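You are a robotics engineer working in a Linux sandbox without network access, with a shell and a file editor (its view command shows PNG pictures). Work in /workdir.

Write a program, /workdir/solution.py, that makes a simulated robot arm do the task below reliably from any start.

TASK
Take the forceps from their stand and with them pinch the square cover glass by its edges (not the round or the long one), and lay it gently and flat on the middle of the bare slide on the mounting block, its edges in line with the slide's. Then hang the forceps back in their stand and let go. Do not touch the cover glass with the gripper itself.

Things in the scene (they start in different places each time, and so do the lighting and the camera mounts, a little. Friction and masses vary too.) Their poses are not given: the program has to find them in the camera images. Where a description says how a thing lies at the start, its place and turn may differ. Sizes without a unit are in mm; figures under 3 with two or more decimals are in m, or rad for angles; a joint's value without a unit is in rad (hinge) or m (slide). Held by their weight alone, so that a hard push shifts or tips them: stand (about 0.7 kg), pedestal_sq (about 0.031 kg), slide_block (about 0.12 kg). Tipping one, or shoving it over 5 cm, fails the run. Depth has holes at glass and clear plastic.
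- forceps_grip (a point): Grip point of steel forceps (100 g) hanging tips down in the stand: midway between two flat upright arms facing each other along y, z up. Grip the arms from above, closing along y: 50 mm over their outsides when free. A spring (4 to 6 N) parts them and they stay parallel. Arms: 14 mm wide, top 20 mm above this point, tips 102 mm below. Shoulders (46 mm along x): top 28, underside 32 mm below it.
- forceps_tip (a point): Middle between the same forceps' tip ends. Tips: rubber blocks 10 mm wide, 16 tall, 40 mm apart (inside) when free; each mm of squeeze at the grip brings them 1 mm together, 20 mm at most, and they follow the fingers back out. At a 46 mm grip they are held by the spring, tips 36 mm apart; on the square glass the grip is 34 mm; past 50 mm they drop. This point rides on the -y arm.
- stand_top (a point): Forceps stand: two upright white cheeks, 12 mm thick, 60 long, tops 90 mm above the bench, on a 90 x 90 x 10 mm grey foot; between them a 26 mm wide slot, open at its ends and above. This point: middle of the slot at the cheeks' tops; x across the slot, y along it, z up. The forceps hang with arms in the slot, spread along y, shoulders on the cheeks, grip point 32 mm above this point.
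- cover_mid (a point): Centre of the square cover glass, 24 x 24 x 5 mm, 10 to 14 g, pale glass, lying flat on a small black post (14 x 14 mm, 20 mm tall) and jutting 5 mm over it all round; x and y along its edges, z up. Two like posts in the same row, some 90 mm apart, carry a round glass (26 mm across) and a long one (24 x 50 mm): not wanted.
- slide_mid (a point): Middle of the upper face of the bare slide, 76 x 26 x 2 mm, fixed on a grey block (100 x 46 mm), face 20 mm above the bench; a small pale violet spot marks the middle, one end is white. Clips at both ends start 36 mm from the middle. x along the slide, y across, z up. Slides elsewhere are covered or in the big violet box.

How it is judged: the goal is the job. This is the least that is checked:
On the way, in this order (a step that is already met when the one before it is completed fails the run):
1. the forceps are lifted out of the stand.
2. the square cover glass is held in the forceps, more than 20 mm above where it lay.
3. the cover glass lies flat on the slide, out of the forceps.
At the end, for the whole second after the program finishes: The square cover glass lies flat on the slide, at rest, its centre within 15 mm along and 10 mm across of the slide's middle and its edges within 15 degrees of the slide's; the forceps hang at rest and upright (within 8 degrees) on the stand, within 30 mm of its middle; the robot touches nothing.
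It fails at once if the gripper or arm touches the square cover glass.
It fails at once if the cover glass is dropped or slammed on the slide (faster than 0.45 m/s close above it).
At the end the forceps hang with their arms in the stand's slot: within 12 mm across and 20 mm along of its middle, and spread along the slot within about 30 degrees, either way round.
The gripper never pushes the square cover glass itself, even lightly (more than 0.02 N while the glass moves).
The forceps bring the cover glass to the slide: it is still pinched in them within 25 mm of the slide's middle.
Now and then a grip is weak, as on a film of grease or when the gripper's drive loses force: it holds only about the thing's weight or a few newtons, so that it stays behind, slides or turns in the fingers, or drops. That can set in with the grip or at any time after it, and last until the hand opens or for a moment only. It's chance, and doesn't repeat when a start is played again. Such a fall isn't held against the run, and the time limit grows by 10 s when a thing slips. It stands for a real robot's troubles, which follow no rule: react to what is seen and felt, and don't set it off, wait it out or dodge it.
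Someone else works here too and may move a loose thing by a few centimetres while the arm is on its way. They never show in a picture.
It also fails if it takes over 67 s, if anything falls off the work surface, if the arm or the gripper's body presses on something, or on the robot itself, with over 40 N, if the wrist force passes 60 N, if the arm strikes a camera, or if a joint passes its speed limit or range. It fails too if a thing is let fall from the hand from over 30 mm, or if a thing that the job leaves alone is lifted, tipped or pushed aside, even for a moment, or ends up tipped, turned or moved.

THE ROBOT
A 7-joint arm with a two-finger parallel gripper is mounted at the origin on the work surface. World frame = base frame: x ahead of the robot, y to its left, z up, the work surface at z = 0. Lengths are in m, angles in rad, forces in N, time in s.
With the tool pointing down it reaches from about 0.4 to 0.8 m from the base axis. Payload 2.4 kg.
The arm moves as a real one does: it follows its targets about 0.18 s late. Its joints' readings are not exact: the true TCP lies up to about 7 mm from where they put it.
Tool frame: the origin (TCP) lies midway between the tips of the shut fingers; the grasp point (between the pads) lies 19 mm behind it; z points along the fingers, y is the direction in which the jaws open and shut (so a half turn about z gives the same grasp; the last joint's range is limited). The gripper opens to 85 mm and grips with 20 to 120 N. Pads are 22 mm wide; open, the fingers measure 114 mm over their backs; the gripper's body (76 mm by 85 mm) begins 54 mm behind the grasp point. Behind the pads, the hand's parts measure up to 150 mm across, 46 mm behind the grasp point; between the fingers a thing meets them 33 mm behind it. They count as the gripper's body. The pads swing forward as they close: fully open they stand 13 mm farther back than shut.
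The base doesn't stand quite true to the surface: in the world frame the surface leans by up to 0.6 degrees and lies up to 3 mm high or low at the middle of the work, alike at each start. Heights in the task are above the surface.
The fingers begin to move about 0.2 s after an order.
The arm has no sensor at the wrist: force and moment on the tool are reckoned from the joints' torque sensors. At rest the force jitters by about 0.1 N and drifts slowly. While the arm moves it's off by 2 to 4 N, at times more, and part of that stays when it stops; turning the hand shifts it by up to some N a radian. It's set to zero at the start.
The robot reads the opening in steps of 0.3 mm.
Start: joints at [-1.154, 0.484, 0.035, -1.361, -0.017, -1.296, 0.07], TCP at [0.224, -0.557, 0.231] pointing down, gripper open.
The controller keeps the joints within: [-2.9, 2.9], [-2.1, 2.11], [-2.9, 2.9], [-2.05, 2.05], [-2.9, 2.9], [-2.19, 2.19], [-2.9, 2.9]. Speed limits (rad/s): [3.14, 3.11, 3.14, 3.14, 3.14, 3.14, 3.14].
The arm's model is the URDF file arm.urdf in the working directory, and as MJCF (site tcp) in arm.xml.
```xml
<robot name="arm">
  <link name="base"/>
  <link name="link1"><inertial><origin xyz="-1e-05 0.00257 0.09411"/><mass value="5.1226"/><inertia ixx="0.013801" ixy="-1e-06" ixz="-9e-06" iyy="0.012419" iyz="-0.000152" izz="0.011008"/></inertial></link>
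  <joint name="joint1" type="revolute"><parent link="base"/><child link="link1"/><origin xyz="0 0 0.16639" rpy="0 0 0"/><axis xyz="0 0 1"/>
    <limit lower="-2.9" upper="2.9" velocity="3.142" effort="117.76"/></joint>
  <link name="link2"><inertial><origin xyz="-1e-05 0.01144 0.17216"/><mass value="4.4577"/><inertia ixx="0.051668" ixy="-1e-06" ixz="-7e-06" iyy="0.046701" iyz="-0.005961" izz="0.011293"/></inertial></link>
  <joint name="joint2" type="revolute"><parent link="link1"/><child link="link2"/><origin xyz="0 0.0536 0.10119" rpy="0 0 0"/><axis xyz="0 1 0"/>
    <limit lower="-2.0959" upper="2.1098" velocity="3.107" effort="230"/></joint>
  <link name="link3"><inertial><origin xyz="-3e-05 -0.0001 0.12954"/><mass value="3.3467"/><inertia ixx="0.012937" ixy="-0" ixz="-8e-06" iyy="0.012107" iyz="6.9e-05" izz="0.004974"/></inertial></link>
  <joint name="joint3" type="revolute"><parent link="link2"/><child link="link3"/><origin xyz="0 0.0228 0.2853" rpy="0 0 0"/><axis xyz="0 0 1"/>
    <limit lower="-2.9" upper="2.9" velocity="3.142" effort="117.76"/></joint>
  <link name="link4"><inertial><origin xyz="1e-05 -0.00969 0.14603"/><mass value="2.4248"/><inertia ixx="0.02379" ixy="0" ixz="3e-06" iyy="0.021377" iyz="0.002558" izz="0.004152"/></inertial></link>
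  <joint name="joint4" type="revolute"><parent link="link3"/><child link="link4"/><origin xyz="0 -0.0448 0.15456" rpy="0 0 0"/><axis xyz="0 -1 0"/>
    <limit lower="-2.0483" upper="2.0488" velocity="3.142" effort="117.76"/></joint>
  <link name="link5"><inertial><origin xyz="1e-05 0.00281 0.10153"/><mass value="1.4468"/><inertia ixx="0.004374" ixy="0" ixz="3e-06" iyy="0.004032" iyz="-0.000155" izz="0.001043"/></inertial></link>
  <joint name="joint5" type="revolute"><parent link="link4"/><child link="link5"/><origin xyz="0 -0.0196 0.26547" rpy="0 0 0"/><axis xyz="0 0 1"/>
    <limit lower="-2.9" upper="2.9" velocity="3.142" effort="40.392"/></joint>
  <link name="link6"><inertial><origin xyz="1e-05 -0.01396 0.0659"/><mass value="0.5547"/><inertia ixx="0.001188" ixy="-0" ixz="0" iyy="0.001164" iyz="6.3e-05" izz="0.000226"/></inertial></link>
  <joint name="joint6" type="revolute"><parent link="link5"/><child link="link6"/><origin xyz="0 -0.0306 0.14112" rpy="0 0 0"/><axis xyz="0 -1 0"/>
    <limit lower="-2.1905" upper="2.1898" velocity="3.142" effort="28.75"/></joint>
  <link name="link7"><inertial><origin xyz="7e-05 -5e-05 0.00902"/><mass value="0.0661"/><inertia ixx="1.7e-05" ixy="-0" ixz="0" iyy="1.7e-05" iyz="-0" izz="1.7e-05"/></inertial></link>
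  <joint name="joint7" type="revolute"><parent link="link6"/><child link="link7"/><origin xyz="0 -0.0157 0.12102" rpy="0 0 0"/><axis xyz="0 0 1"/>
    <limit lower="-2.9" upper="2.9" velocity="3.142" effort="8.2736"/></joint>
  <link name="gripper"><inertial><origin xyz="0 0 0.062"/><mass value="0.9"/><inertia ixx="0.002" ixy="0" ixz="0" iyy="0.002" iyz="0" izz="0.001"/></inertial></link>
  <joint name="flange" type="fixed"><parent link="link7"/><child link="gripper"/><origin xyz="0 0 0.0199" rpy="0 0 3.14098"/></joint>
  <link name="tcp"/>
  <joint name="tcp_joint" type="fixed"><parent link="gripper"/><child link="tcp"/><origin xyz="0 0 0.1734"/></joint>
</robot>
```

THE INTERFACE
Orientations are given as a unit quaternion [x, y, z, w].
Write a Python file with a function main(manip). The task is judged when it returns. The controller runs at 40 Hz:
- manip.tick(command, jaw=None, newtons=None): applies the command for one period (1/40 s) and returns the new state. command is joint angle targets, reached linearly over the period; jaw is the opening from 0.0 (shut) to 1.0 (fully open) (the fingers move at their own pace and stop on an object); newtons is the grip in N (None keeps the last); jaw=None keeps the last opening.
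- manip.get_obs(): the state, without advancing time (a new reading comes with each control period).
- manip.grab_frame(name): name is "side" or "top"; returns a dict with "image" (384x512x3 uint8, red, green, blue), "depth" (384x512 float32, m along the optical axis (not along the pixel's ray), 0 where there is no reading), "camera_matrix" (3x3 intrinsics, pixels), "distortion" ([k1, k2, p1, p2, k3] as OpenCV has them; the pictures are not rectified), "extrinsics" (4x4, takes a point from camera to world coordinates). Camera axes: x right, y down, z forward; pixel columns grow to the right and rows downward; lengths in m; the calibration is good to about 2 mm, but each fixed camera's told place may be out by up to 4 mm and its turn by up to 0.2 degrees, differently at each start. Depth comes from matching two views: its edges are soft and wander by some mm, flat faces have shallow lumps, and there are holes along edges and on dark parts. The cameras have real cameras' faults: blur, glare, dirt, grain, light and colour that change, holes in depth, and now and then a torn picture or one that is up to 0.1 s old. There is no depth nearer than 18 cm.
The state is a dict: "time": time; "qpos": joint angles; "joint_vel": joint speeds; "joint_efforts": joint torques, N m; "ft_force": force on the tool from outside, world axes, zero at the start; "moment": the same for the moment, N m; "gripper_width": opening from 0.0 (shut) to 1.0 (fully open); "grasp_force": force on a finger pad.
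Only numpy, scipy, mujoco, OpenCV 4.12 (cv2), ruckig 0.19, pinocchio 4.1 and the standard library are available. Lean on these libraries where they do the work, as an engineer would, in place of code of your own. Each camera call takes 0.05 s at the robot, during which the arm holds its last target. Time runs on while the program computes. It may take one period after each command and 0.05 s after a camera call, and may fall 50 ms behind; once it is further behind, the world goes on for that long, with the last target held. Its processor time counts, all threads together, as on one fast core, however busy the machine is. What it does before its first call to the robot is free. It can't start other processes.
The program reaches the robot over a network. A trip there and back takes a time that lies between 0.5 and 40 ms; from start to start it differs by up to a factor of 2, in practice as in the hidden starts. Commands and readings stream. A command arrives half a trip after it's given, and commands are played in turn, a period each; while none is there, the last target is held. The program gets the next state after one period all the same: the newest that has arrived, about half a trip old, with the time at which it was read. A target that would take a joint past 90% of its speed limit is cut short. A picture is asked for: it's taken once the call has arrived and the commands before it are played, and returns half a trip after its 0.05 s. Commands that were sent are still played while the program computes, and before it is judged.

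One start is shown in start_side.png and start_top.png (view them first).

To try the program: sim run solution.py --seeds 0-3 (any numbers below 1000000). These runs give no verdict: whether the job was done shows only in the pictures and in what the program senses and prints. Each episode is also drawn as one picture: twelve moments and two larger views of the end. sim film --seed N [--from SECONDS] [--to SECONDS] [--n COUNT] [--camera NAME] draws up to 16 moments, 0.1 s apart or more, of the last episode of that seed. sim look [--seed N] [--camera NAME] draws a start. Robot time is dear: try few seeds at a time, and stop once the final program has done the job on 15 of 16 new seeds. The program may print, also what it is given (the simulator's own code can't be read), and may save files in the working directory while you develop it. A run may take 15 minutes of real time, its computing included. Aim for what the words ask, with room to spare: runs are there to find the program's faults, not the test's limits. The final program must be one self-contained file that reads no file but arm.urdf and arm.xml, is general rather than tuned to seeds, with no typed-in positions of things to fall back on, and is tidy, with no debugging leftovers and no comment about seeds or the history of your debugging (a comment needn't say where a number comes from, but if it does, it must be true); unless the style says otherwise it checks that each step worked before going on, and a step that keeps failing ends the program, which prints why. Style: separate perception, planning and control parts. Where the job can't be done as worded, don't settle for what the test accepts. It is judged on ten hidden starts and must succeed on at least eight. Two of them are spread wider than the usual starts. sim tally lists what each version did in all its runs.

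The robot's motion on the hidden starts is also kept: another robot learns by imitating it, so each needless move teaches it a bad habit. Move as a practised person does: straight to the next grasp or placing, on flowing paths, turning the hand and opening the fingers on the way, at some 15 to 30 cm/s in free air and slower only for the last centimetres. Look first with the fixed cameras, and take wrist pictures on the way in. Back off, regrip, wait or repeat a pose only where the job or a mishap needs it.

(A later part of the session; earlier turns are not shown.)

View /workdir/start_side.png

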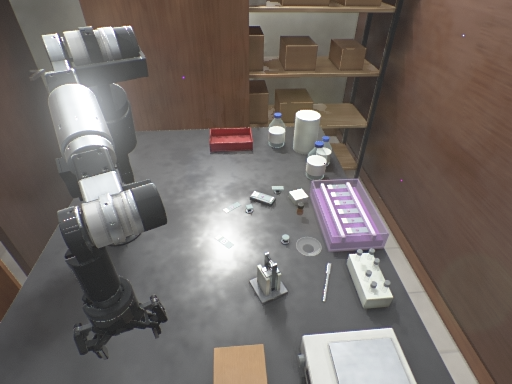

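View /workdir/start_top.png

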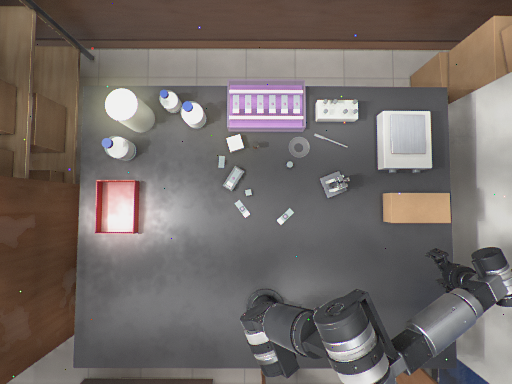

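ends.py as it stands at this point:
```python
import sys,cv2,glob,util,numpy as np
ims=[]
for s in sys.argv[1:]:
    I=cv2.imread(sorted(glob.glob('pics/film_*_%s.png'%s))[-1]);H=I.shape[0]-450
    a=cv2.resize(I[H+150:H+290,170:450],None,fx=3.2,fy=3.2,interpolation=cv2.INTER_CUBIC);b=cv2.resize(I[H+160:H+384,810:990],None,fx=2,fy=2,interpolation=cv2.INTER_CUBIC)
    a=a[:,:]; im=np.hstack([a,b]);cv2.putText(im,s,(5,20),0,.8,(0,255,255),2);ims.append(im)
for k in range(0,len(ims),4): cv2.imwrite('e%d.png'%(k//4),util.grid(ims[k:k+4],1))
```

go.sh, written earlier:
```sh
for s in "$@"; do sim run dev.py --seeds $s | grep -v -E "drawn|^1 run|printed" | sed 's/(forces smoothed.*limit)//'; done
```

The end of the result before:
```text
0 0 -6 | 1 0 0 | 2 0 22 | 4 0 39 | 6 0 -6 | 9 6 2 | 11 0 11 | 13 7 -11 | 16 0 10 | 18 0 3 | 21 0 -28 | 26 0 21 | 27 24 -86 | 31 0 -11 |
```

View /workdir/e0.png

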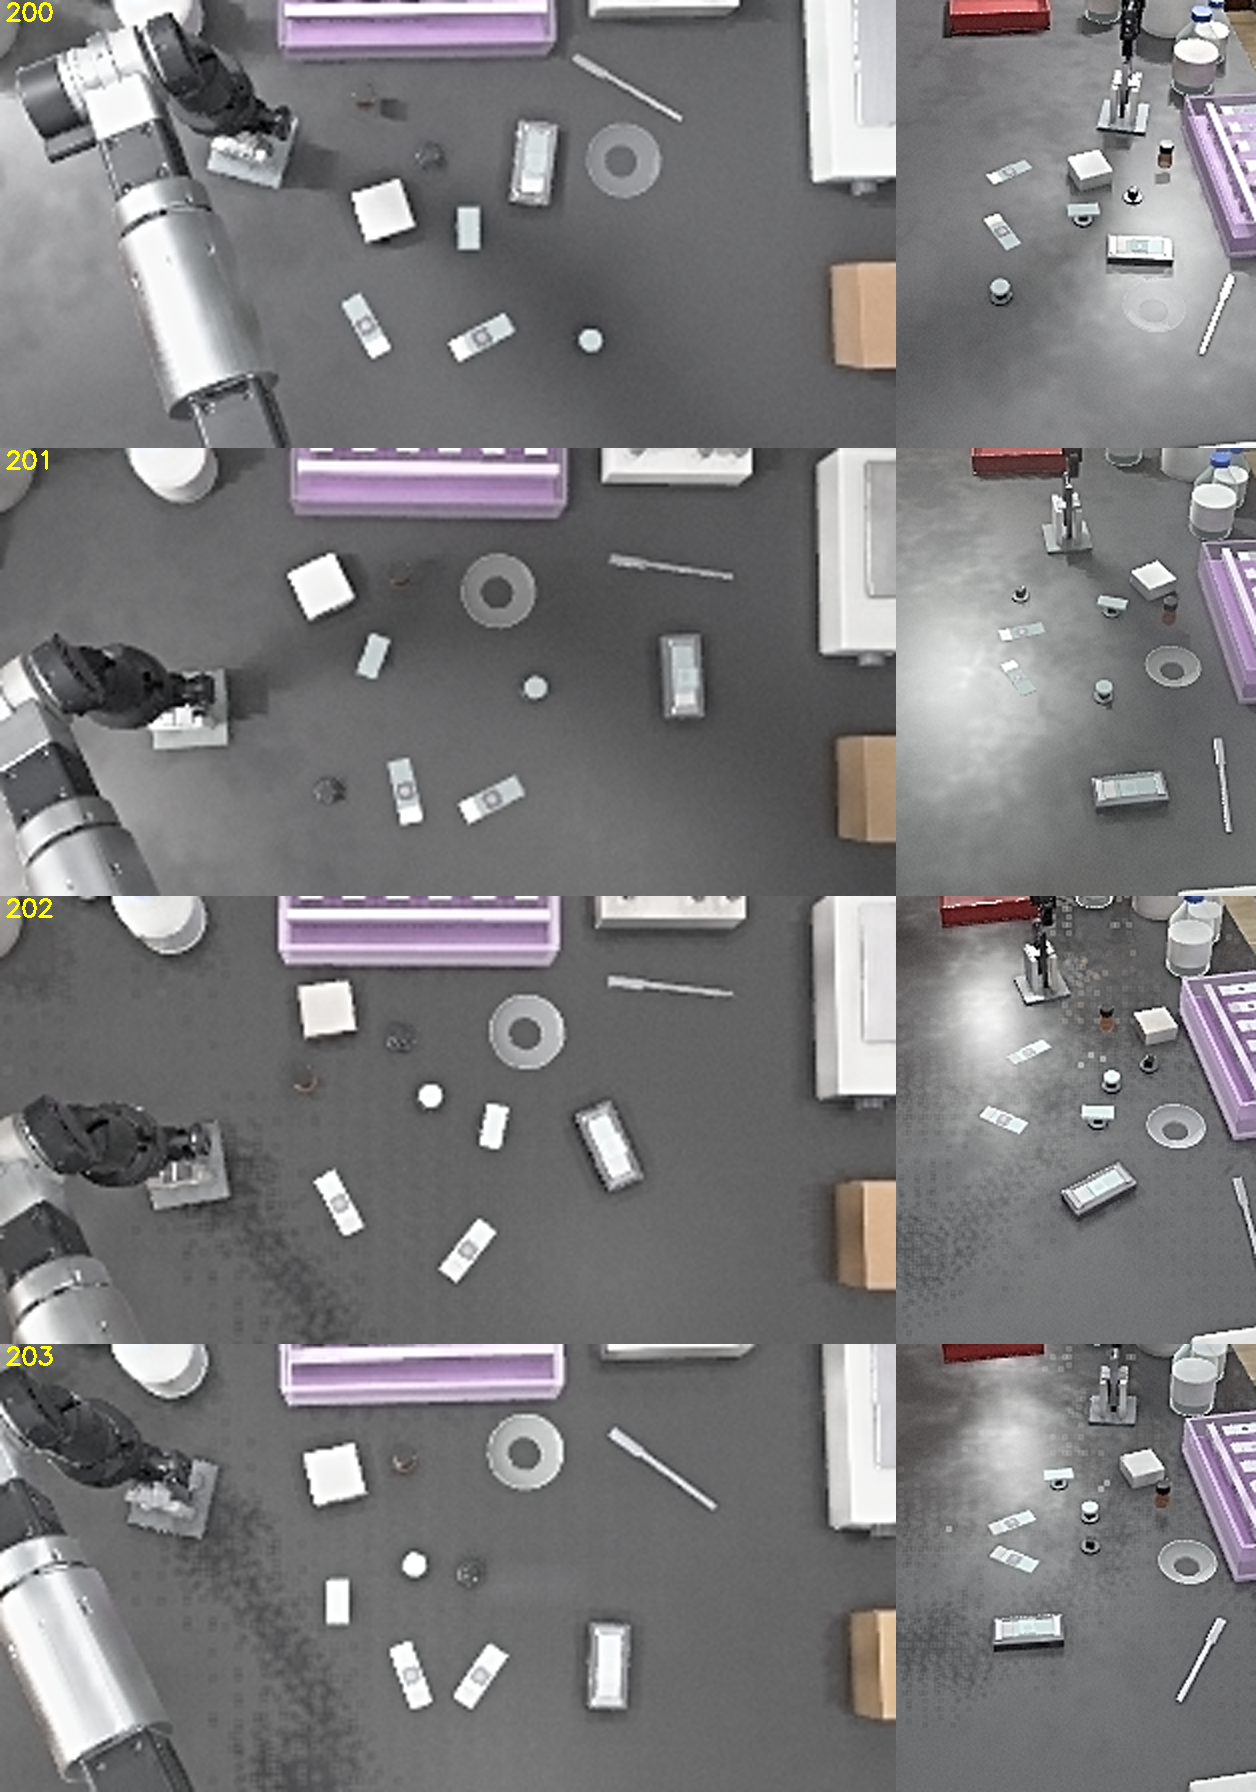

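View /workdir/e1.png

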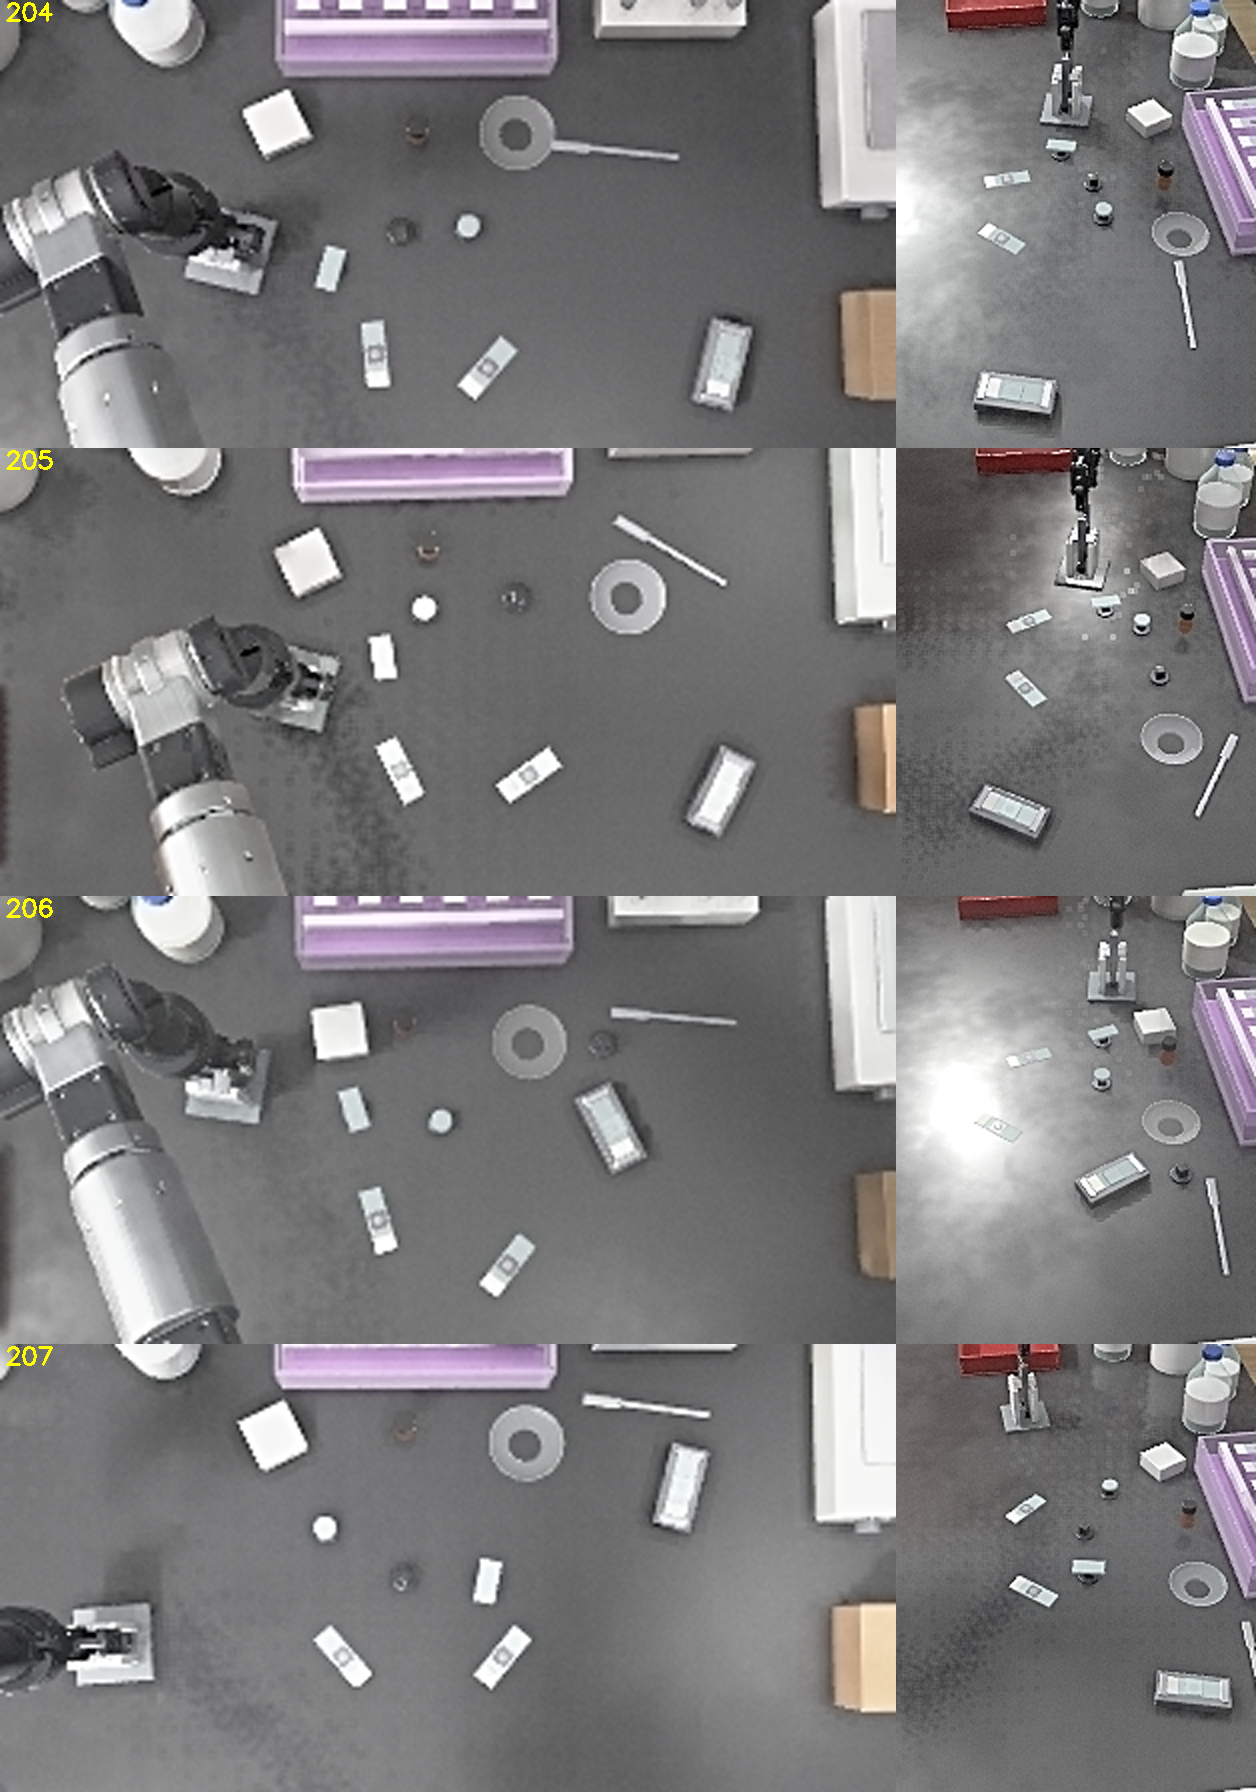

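```bash
cd /workdir; bash go.sh 27; python3 rv.py d014
```

View /workdir/z2.png

```text
seed 27: ran (18.52 s, 0.41 s of it while the program computed)
  peaks : {'wrist_N': 8.62, 'joint_speed': 0.48}; upsets: ['slide_block was moved 32 mm at 6.1 s']
    The block has been moved by 32 mm.
    Done: the cover glass was set down on the slide and the forceps hang in their stand.
    3.4 hand[ 0.6 -4.3] | 7.2 hand[ 1.8 -1.5] | 7.4 tips[3.8 1.5] 0.44 | 10.5 hand[3.2 0.3] | 10.6 tips[ 1.8 -0.6] 0.31 | 11.8 touch True 126.5 w31.6 | 14.1 hand[ 1.4 -1.9] | 15.5 touch True 123.2 w46.1
    data/d014
```

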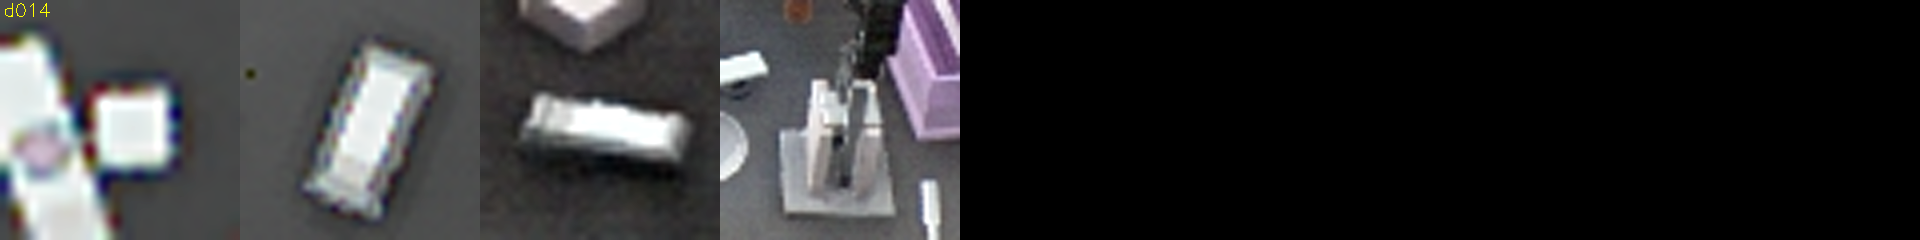

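```bash
cd /workdir; md5sum solution.py; sim run solution.py --seeds 5000-5007 | sed 's/(forces smoothed.*limit)//' | grep -v -E "drawn|printed"; python3 ends.py 500{0..7}
```

View /workdir/e0.png

View /workdir/e1.png

```text
aeca65345322c45b345a8d470fa6dfa3  solution.py
seed 5000: ran (18.63 s, 0.44 s of it while the program computed)
  peaks : {'wrist_N': 11.03, 'joint_speed': 0.31}; upsets: ['slide_block was moved 32 mm at 8.4 s']
    The block has been moved by 33 mm.
    Done: the cover glass was set down on the slide and the forceps hang in their stand.
seed 5001: ran (18.11 s, 0.4 s of it while the program computed)
  peaks : {'wrist_N': 9.96, 'joint_speed': 0.54}
    Done: the cover glass was set down on the slide and the forceps hang in their stand.
seed 5002: ran (20.22 s, 0.35 s of it while the program computed)
  peaks : {'wrist_N': 10.89, 'joint_speed': 0.38}; upsets: ['slide_block was moved 31 mm at 2.2 s']
    The block has been moved by 32 mm.
    Done: the cover glass was set down on the slide and the forceps hang in their stand.
seed 5003: ran (17.6 s, 0.33 s of it while the program computed)
  peaks : {'wrist_N': 8.92, 'joint_speed': 0.47}; upsets: ['slide_block was moved 25 mm at 2.9 s']
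    The block has been moved by 25 mm.
    Done: the cover glass was set down on the slide and the forceps hang in their stand.
seed 5004: ran (16.92 s, 0.49 s of it while the program computed)
  peaks : {'wrist_N': 10.0, 'joint_speed': 0.41}
    Done: the cover glass was set down on the slide and the forceps hang in their stand.
seed 5005: ran (19.39 s, 0.53 s of it while the program computed)
  peaks : {'wrist_N': 8.17, 'joint_speed': 0.48}
    Done: the cover glass was set down on the slide and the forceps hang in their stand.
seed 5006: ran (19.02 s, 0.27 s of it while the program computed)
  peaks : {'wrist_N': 10.4, 'joint_speed': 0.21}
    Done: the cover glass was set down on the slide and the forceps hang in their stand.
seed 5007: ran (17.32 s, 0.24 s of it while the program computed)
  peaks : {'wrist_N': 10.15, 'joint_speed': 0.28}
    Done: the cover glass was set down on the slide and the forceps hang in their stand.
8 run
```

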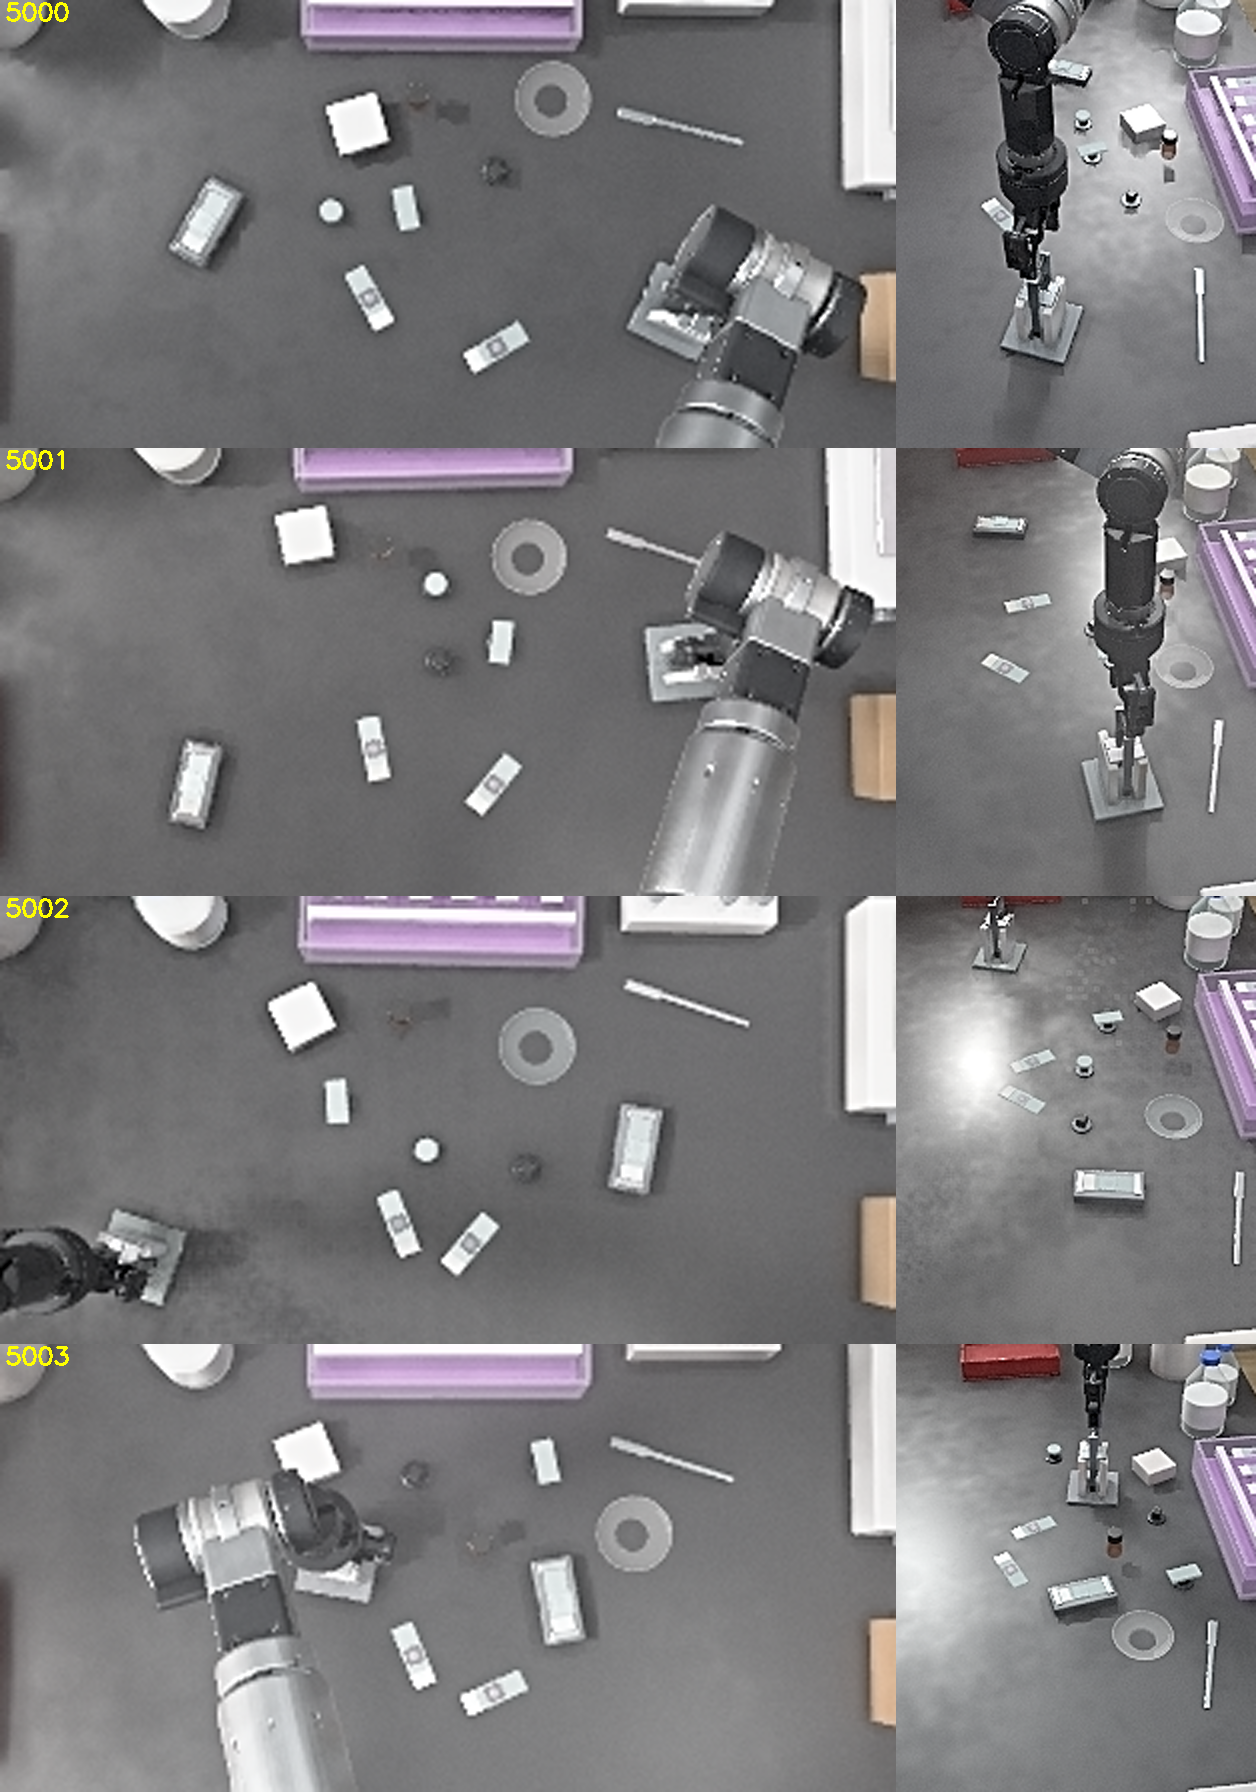

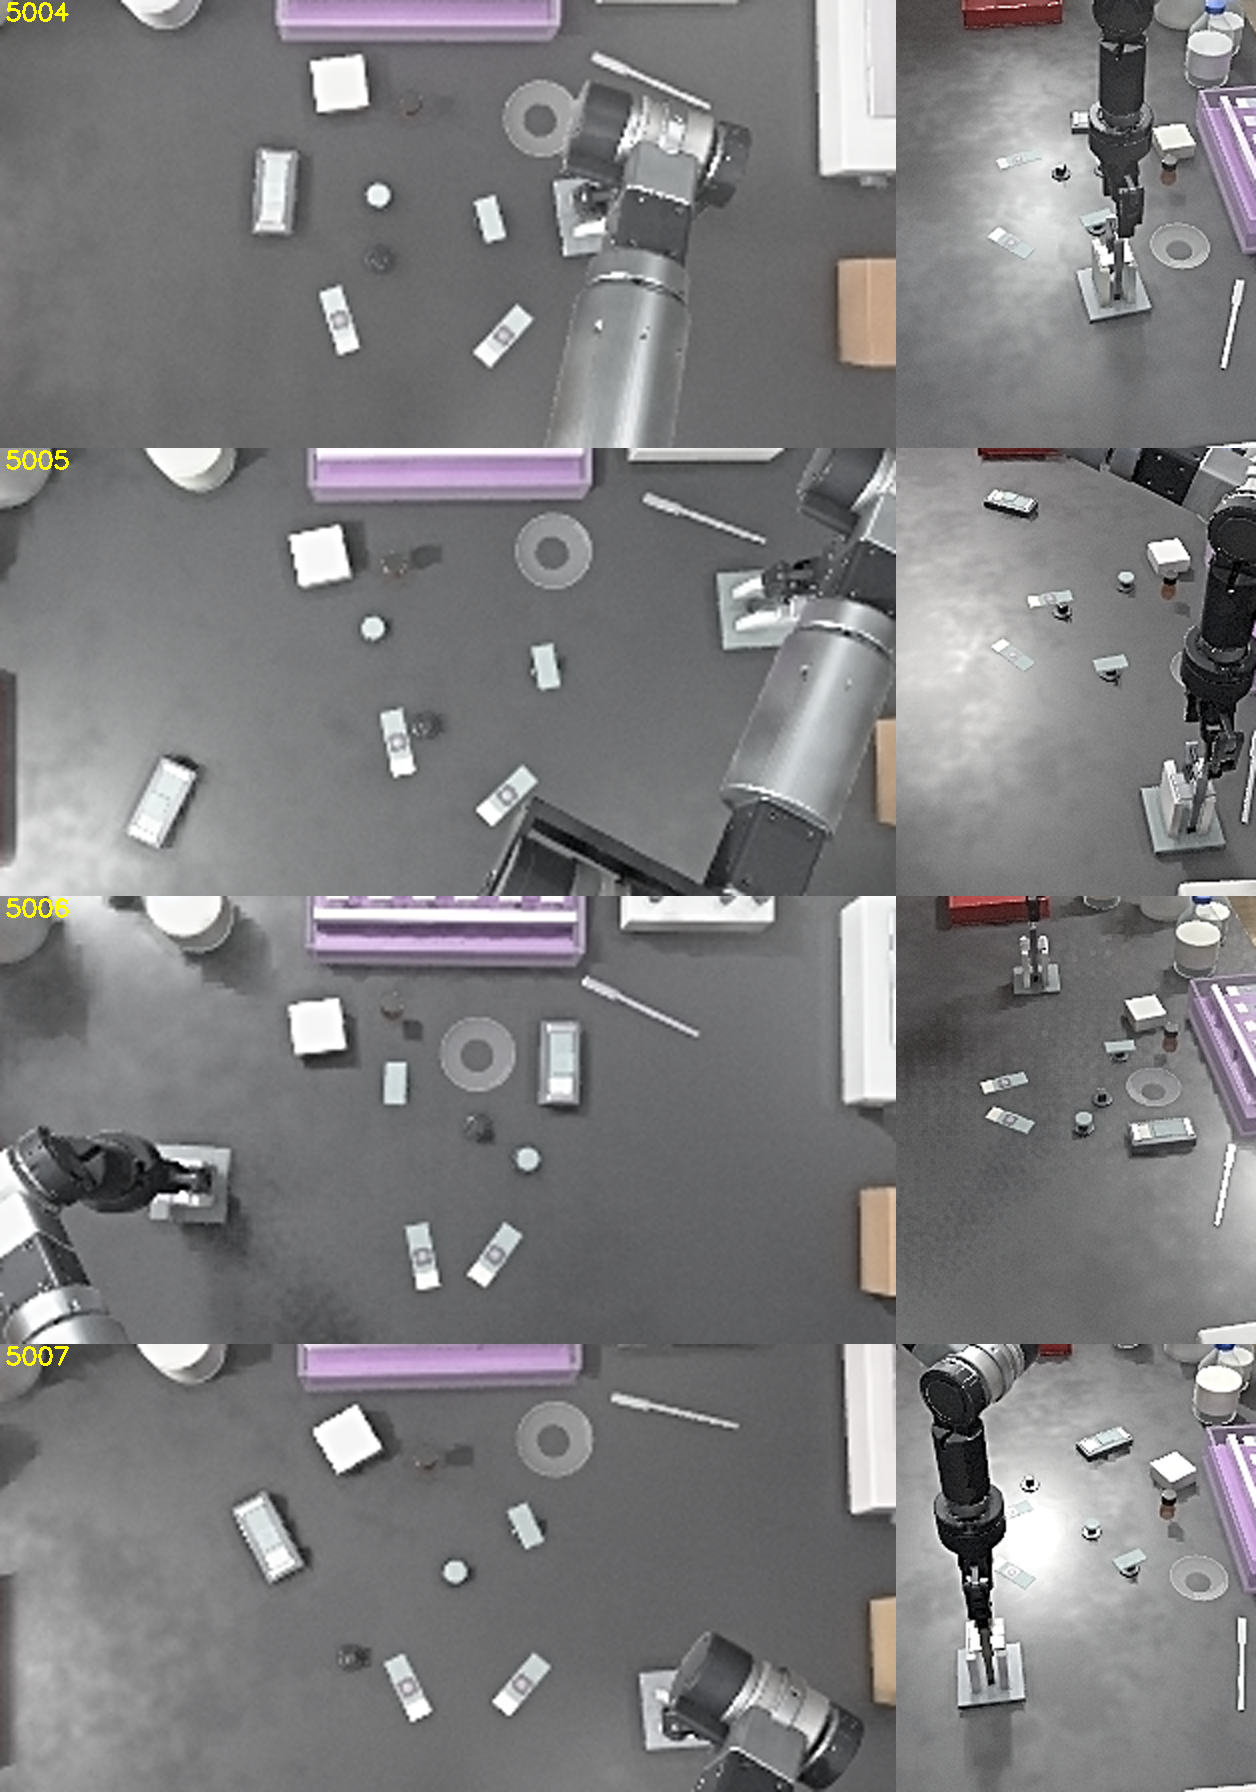

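```bash
cd /workdir; sim run solution.py --seeds 5008-5015 | sed 's/(forces smoothed.*limit)//' | grep -v -E "drawn|printed"; python3 ends.py 5008 5009 501{0..5}; md5sum solution.py; sim tally
```

View /workdir/e0.png

View /workdir/e1.png

```text
seed 5008: ran (20.05 s, 0.49 s of it while the program computed)
  peaks : {'wrist_N': 9.25, 'joint_speed': 0.4}
    Done: the cover glass was set down on the slide and the forceps hang in their stand.
seed 5009: ran (18.85 s, 0.2 s of it while the program computed)
  peaks : {'wrist_N': 10.3, 'joint_speed': 0.17}; upsets: ['slide_block was moved 29 mm at 8.6 s']
    The block has been moved by 30 mm.
    Done: the cover glass was set down on the slide and the forceps hang in their stand.
seed 5010: ran (18.89 s, 0.48 s of it while the program computed)
  peaks : {'wrist_N': 8.7, 'joint_speed': 0.43}; upsets: ['slide_block was moved 34 mm at 9.0 s']
    The block has been moved by 34 mm.
    Done: the cover glass was set down on the slide and the forceps hang in their stand.
seed 5011: ran (19.55 s, 0.62 s of it while the program computed)
  peaks : {'wrist_N': 8.75, 'joint_speed': 0.39}
    Done: the cover glass was set down on the slide and the forceps hang in their stand.
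seed 5012: ran (19.88 s, 0.44 s of it while the program computed)
  peaks : {'wrist_N': 10.84, 'joint_speed': 0.22}
    Done: the cover glass was set down on the slide and the forceps hang in their stand.
seed 5013: ran (18.69 s, 0.47 s of it while the program computed)
  peaks : {'wrist_N': 10.22, 'joint_speed': 0.26}; upsets: ['slide_block was moved 25 mm at 9.5 s']
    The block has been moved by 25 mm.
    Done: the cover glass was set down on the slide and the forceps hang in their stand.
seed 5014: ran (19.14 s, 0.49 s of it while the program computed)
  peaks : {'wrist_N': 7.9, 'joint_speed': 0.22}
    Done: the cover glass was set down on the slide and the forceps hang in their stand.
seed 5015: ran (18.96 s, 0.53 s of it while the program computed)
  peaks : {'wrist_N': 8.46, 'joint_speed': 0.21}; upsets: ['slide_block was moved 31 mm at 9.0 s']
    The block has been moved by 31 mm.
    Done: the cover glass was set down on the slide and the forceps hang in their stand.
8 run
aeca65345322c45b345a8d470fa6dfa3  solution.py
version 1, grab.py: 2 runs, on seeds 0-1; peak wrist force 0 N, highest fall 0 mm, largest shift of a thing to be left alone 0 mm
version 2, grab.py: 12 runs, on seeds 2,4,6,9,11,13,16,18,21,26-27,31; peak wrist force 0 N, highest fall 0 mm, largest shift of a thing to be left alone 0 mm
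version 3, e1.py: 1 runs, on seeds 0; peak wrist force 1 N, highest fall 0 mm, largest shift of a thing to be left alone 0 mm
version 4, e1.py: 1 runs, on seeds 0; peak wrist force 9 N, highest fall 0 mm, largest shift of a thing to be left alone 0 mm
version 5, e1.py: 5 runs, on seeds 1,6,11,13,26; peak wrist force 11 N, highest fall 3 mm, largest shift of a thing to be left alone 11 mm
version 6, dev.py: 10 runs, on seeds 11,13,100-107; peak wrist force 11 N, highest fall 1 mm, largest shift of a thing to be left alone 0 mm
version 7, dev.py: 5 runs, on seeds 27,103,108-110; peak wrist force 10 N, highest fall 57 mm, largest shift of a thing to be left alone 0 mm
version 8, solution.py: 8 runs, on seeds 200-207; peak wrist force 11 N, highest fall 1 mm, largest shift of a thing to be left alone 0 mm
version 9, solution.py as it stands: 16 runs, on seeds 5000-5015; peak wrist force 11 N, highest fall 1 mm, largest shift of a thing to be left alone 0 mm
```

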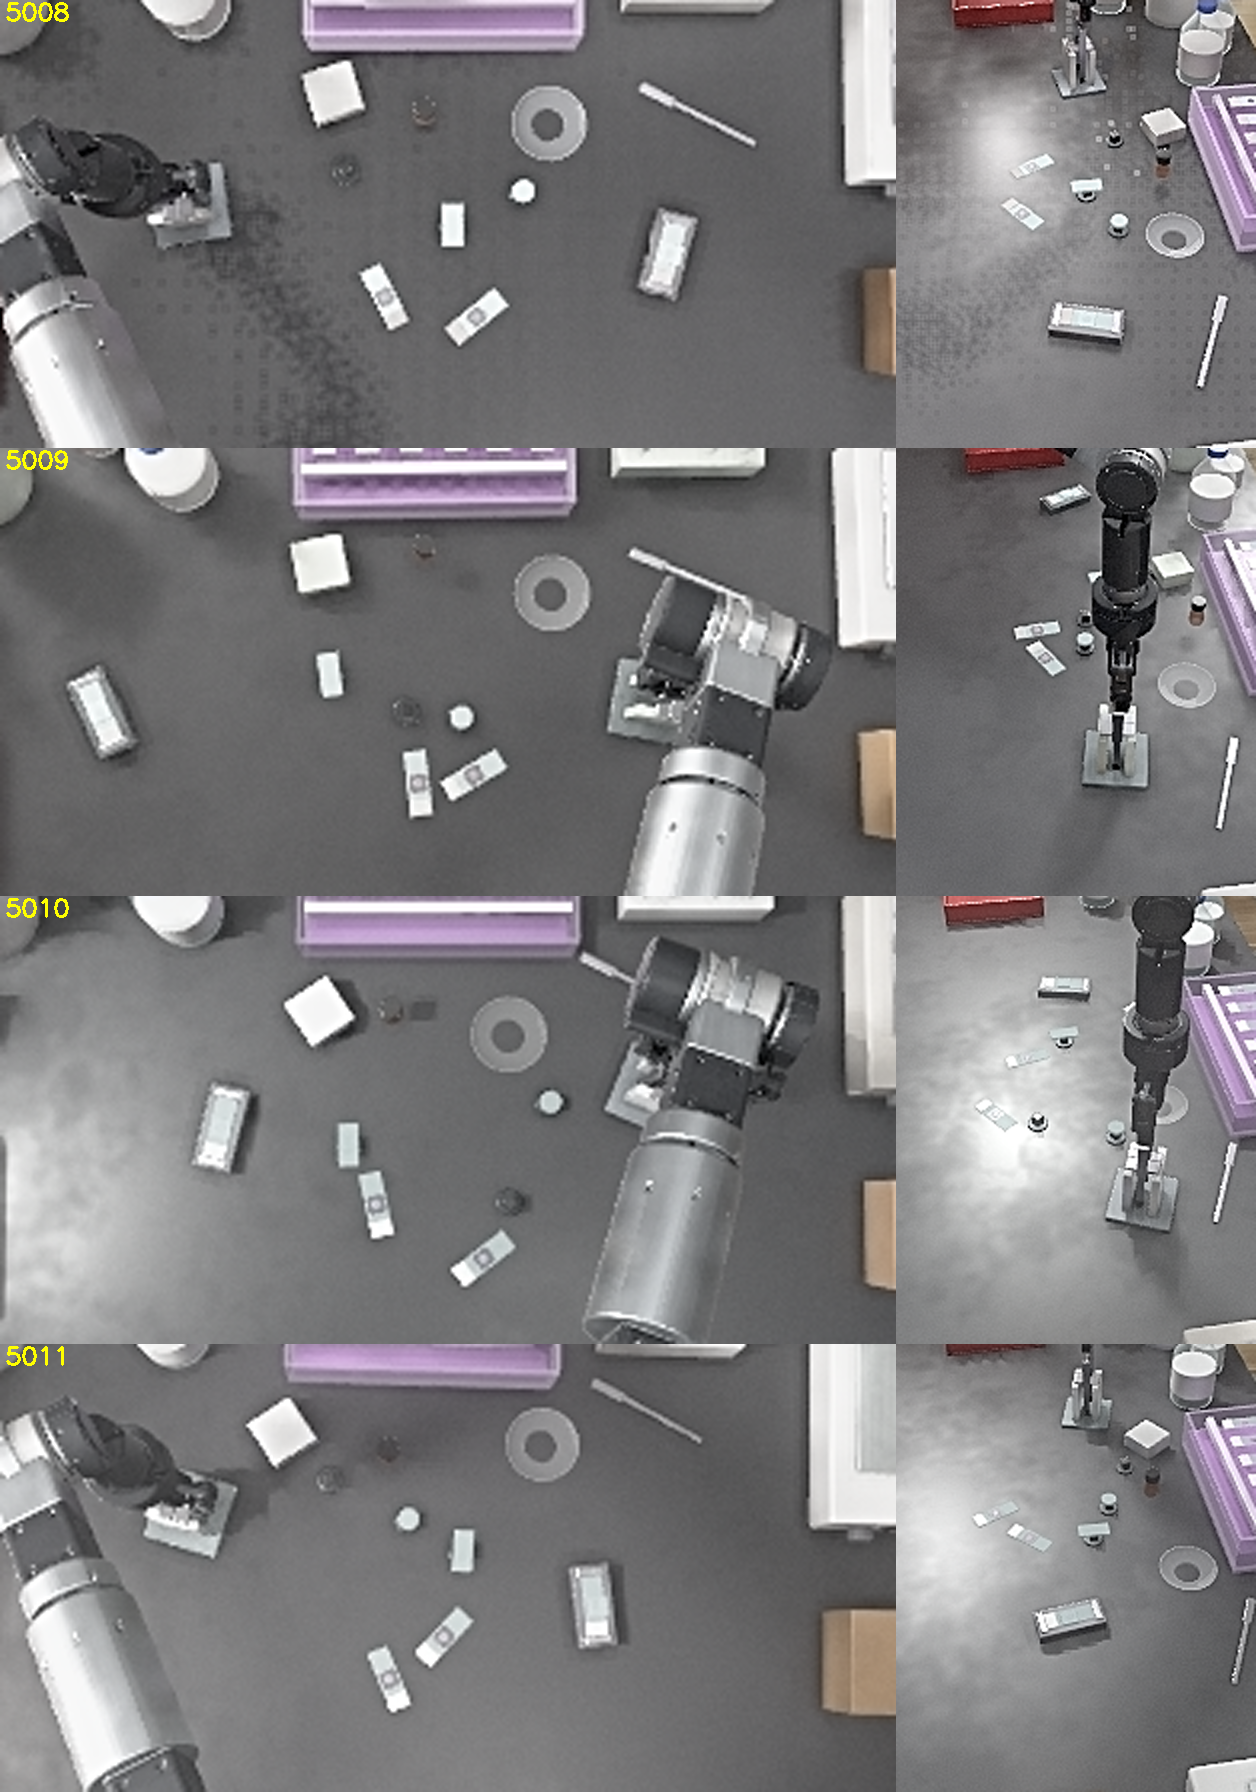

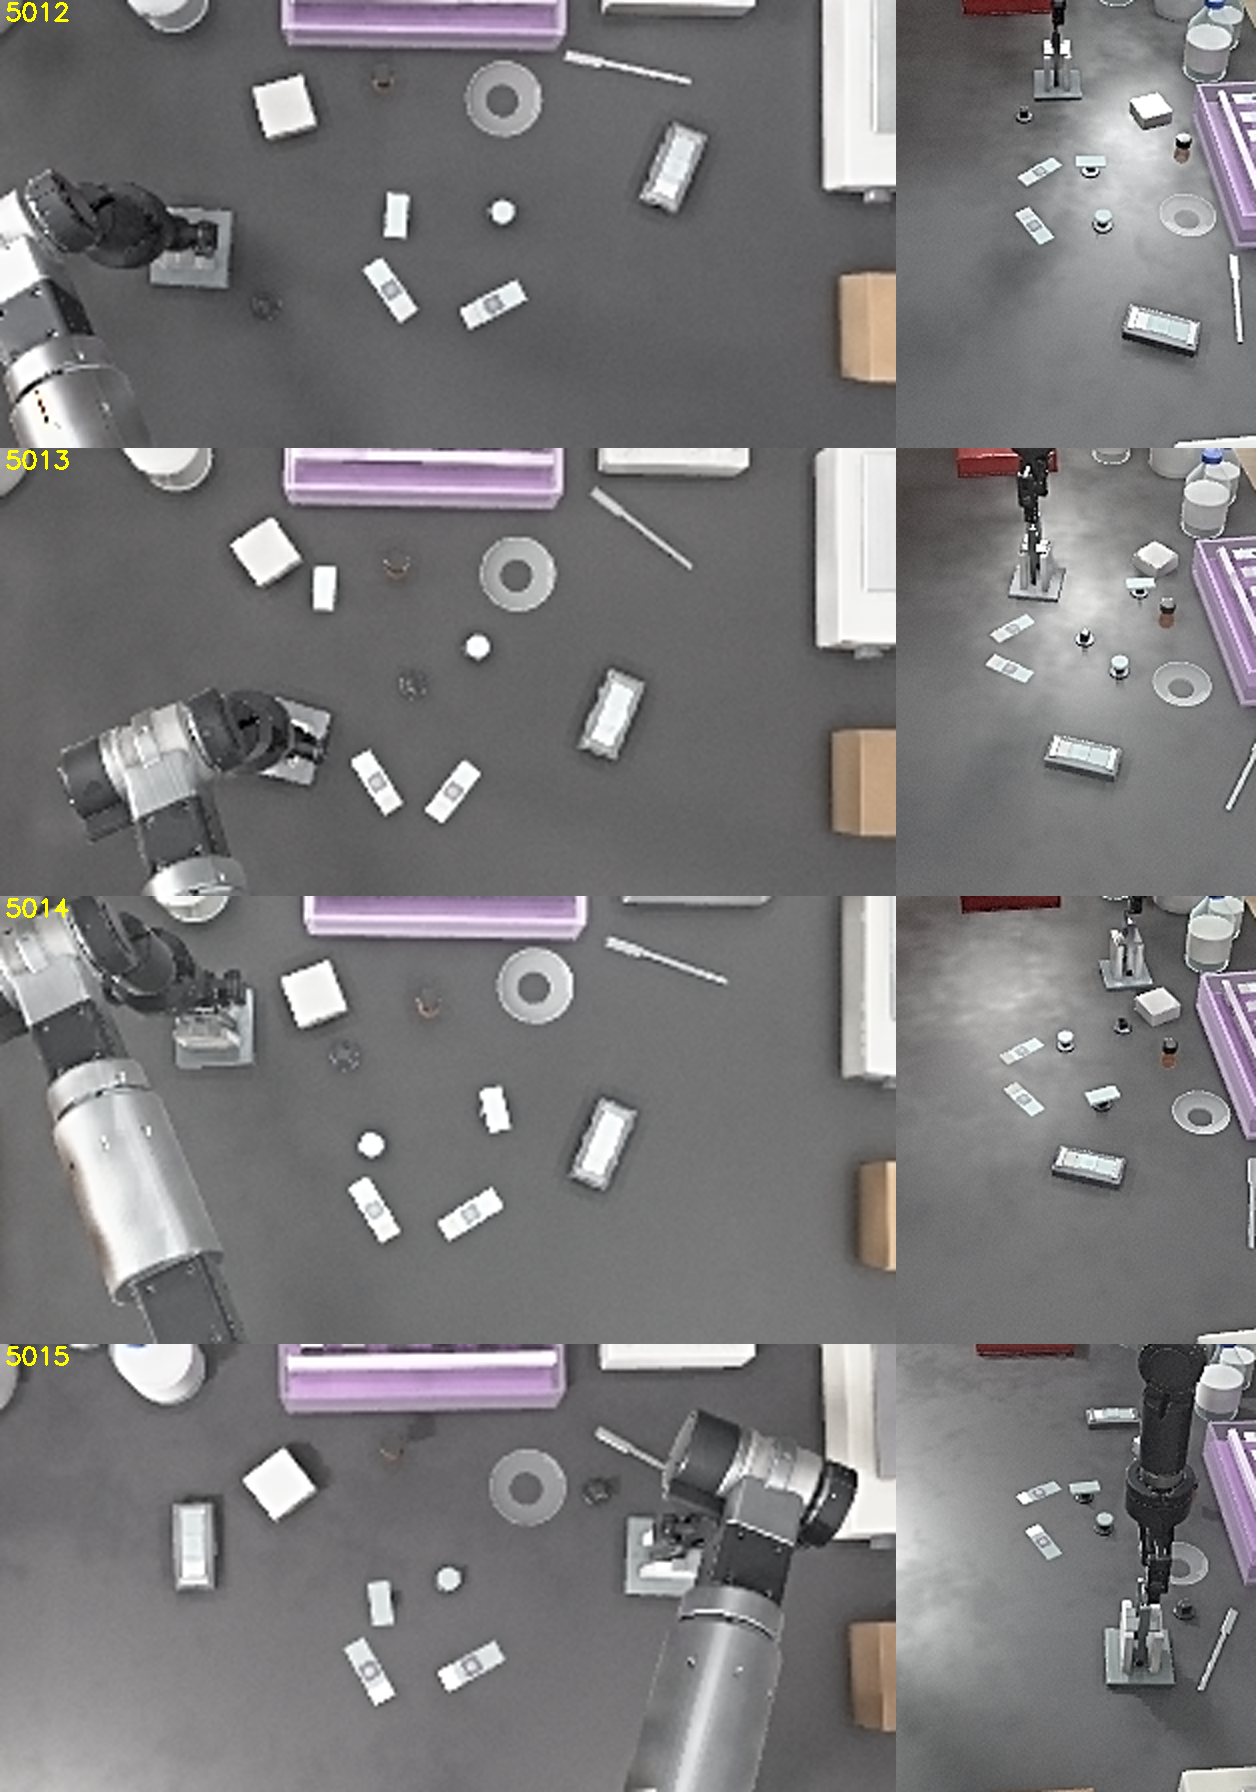

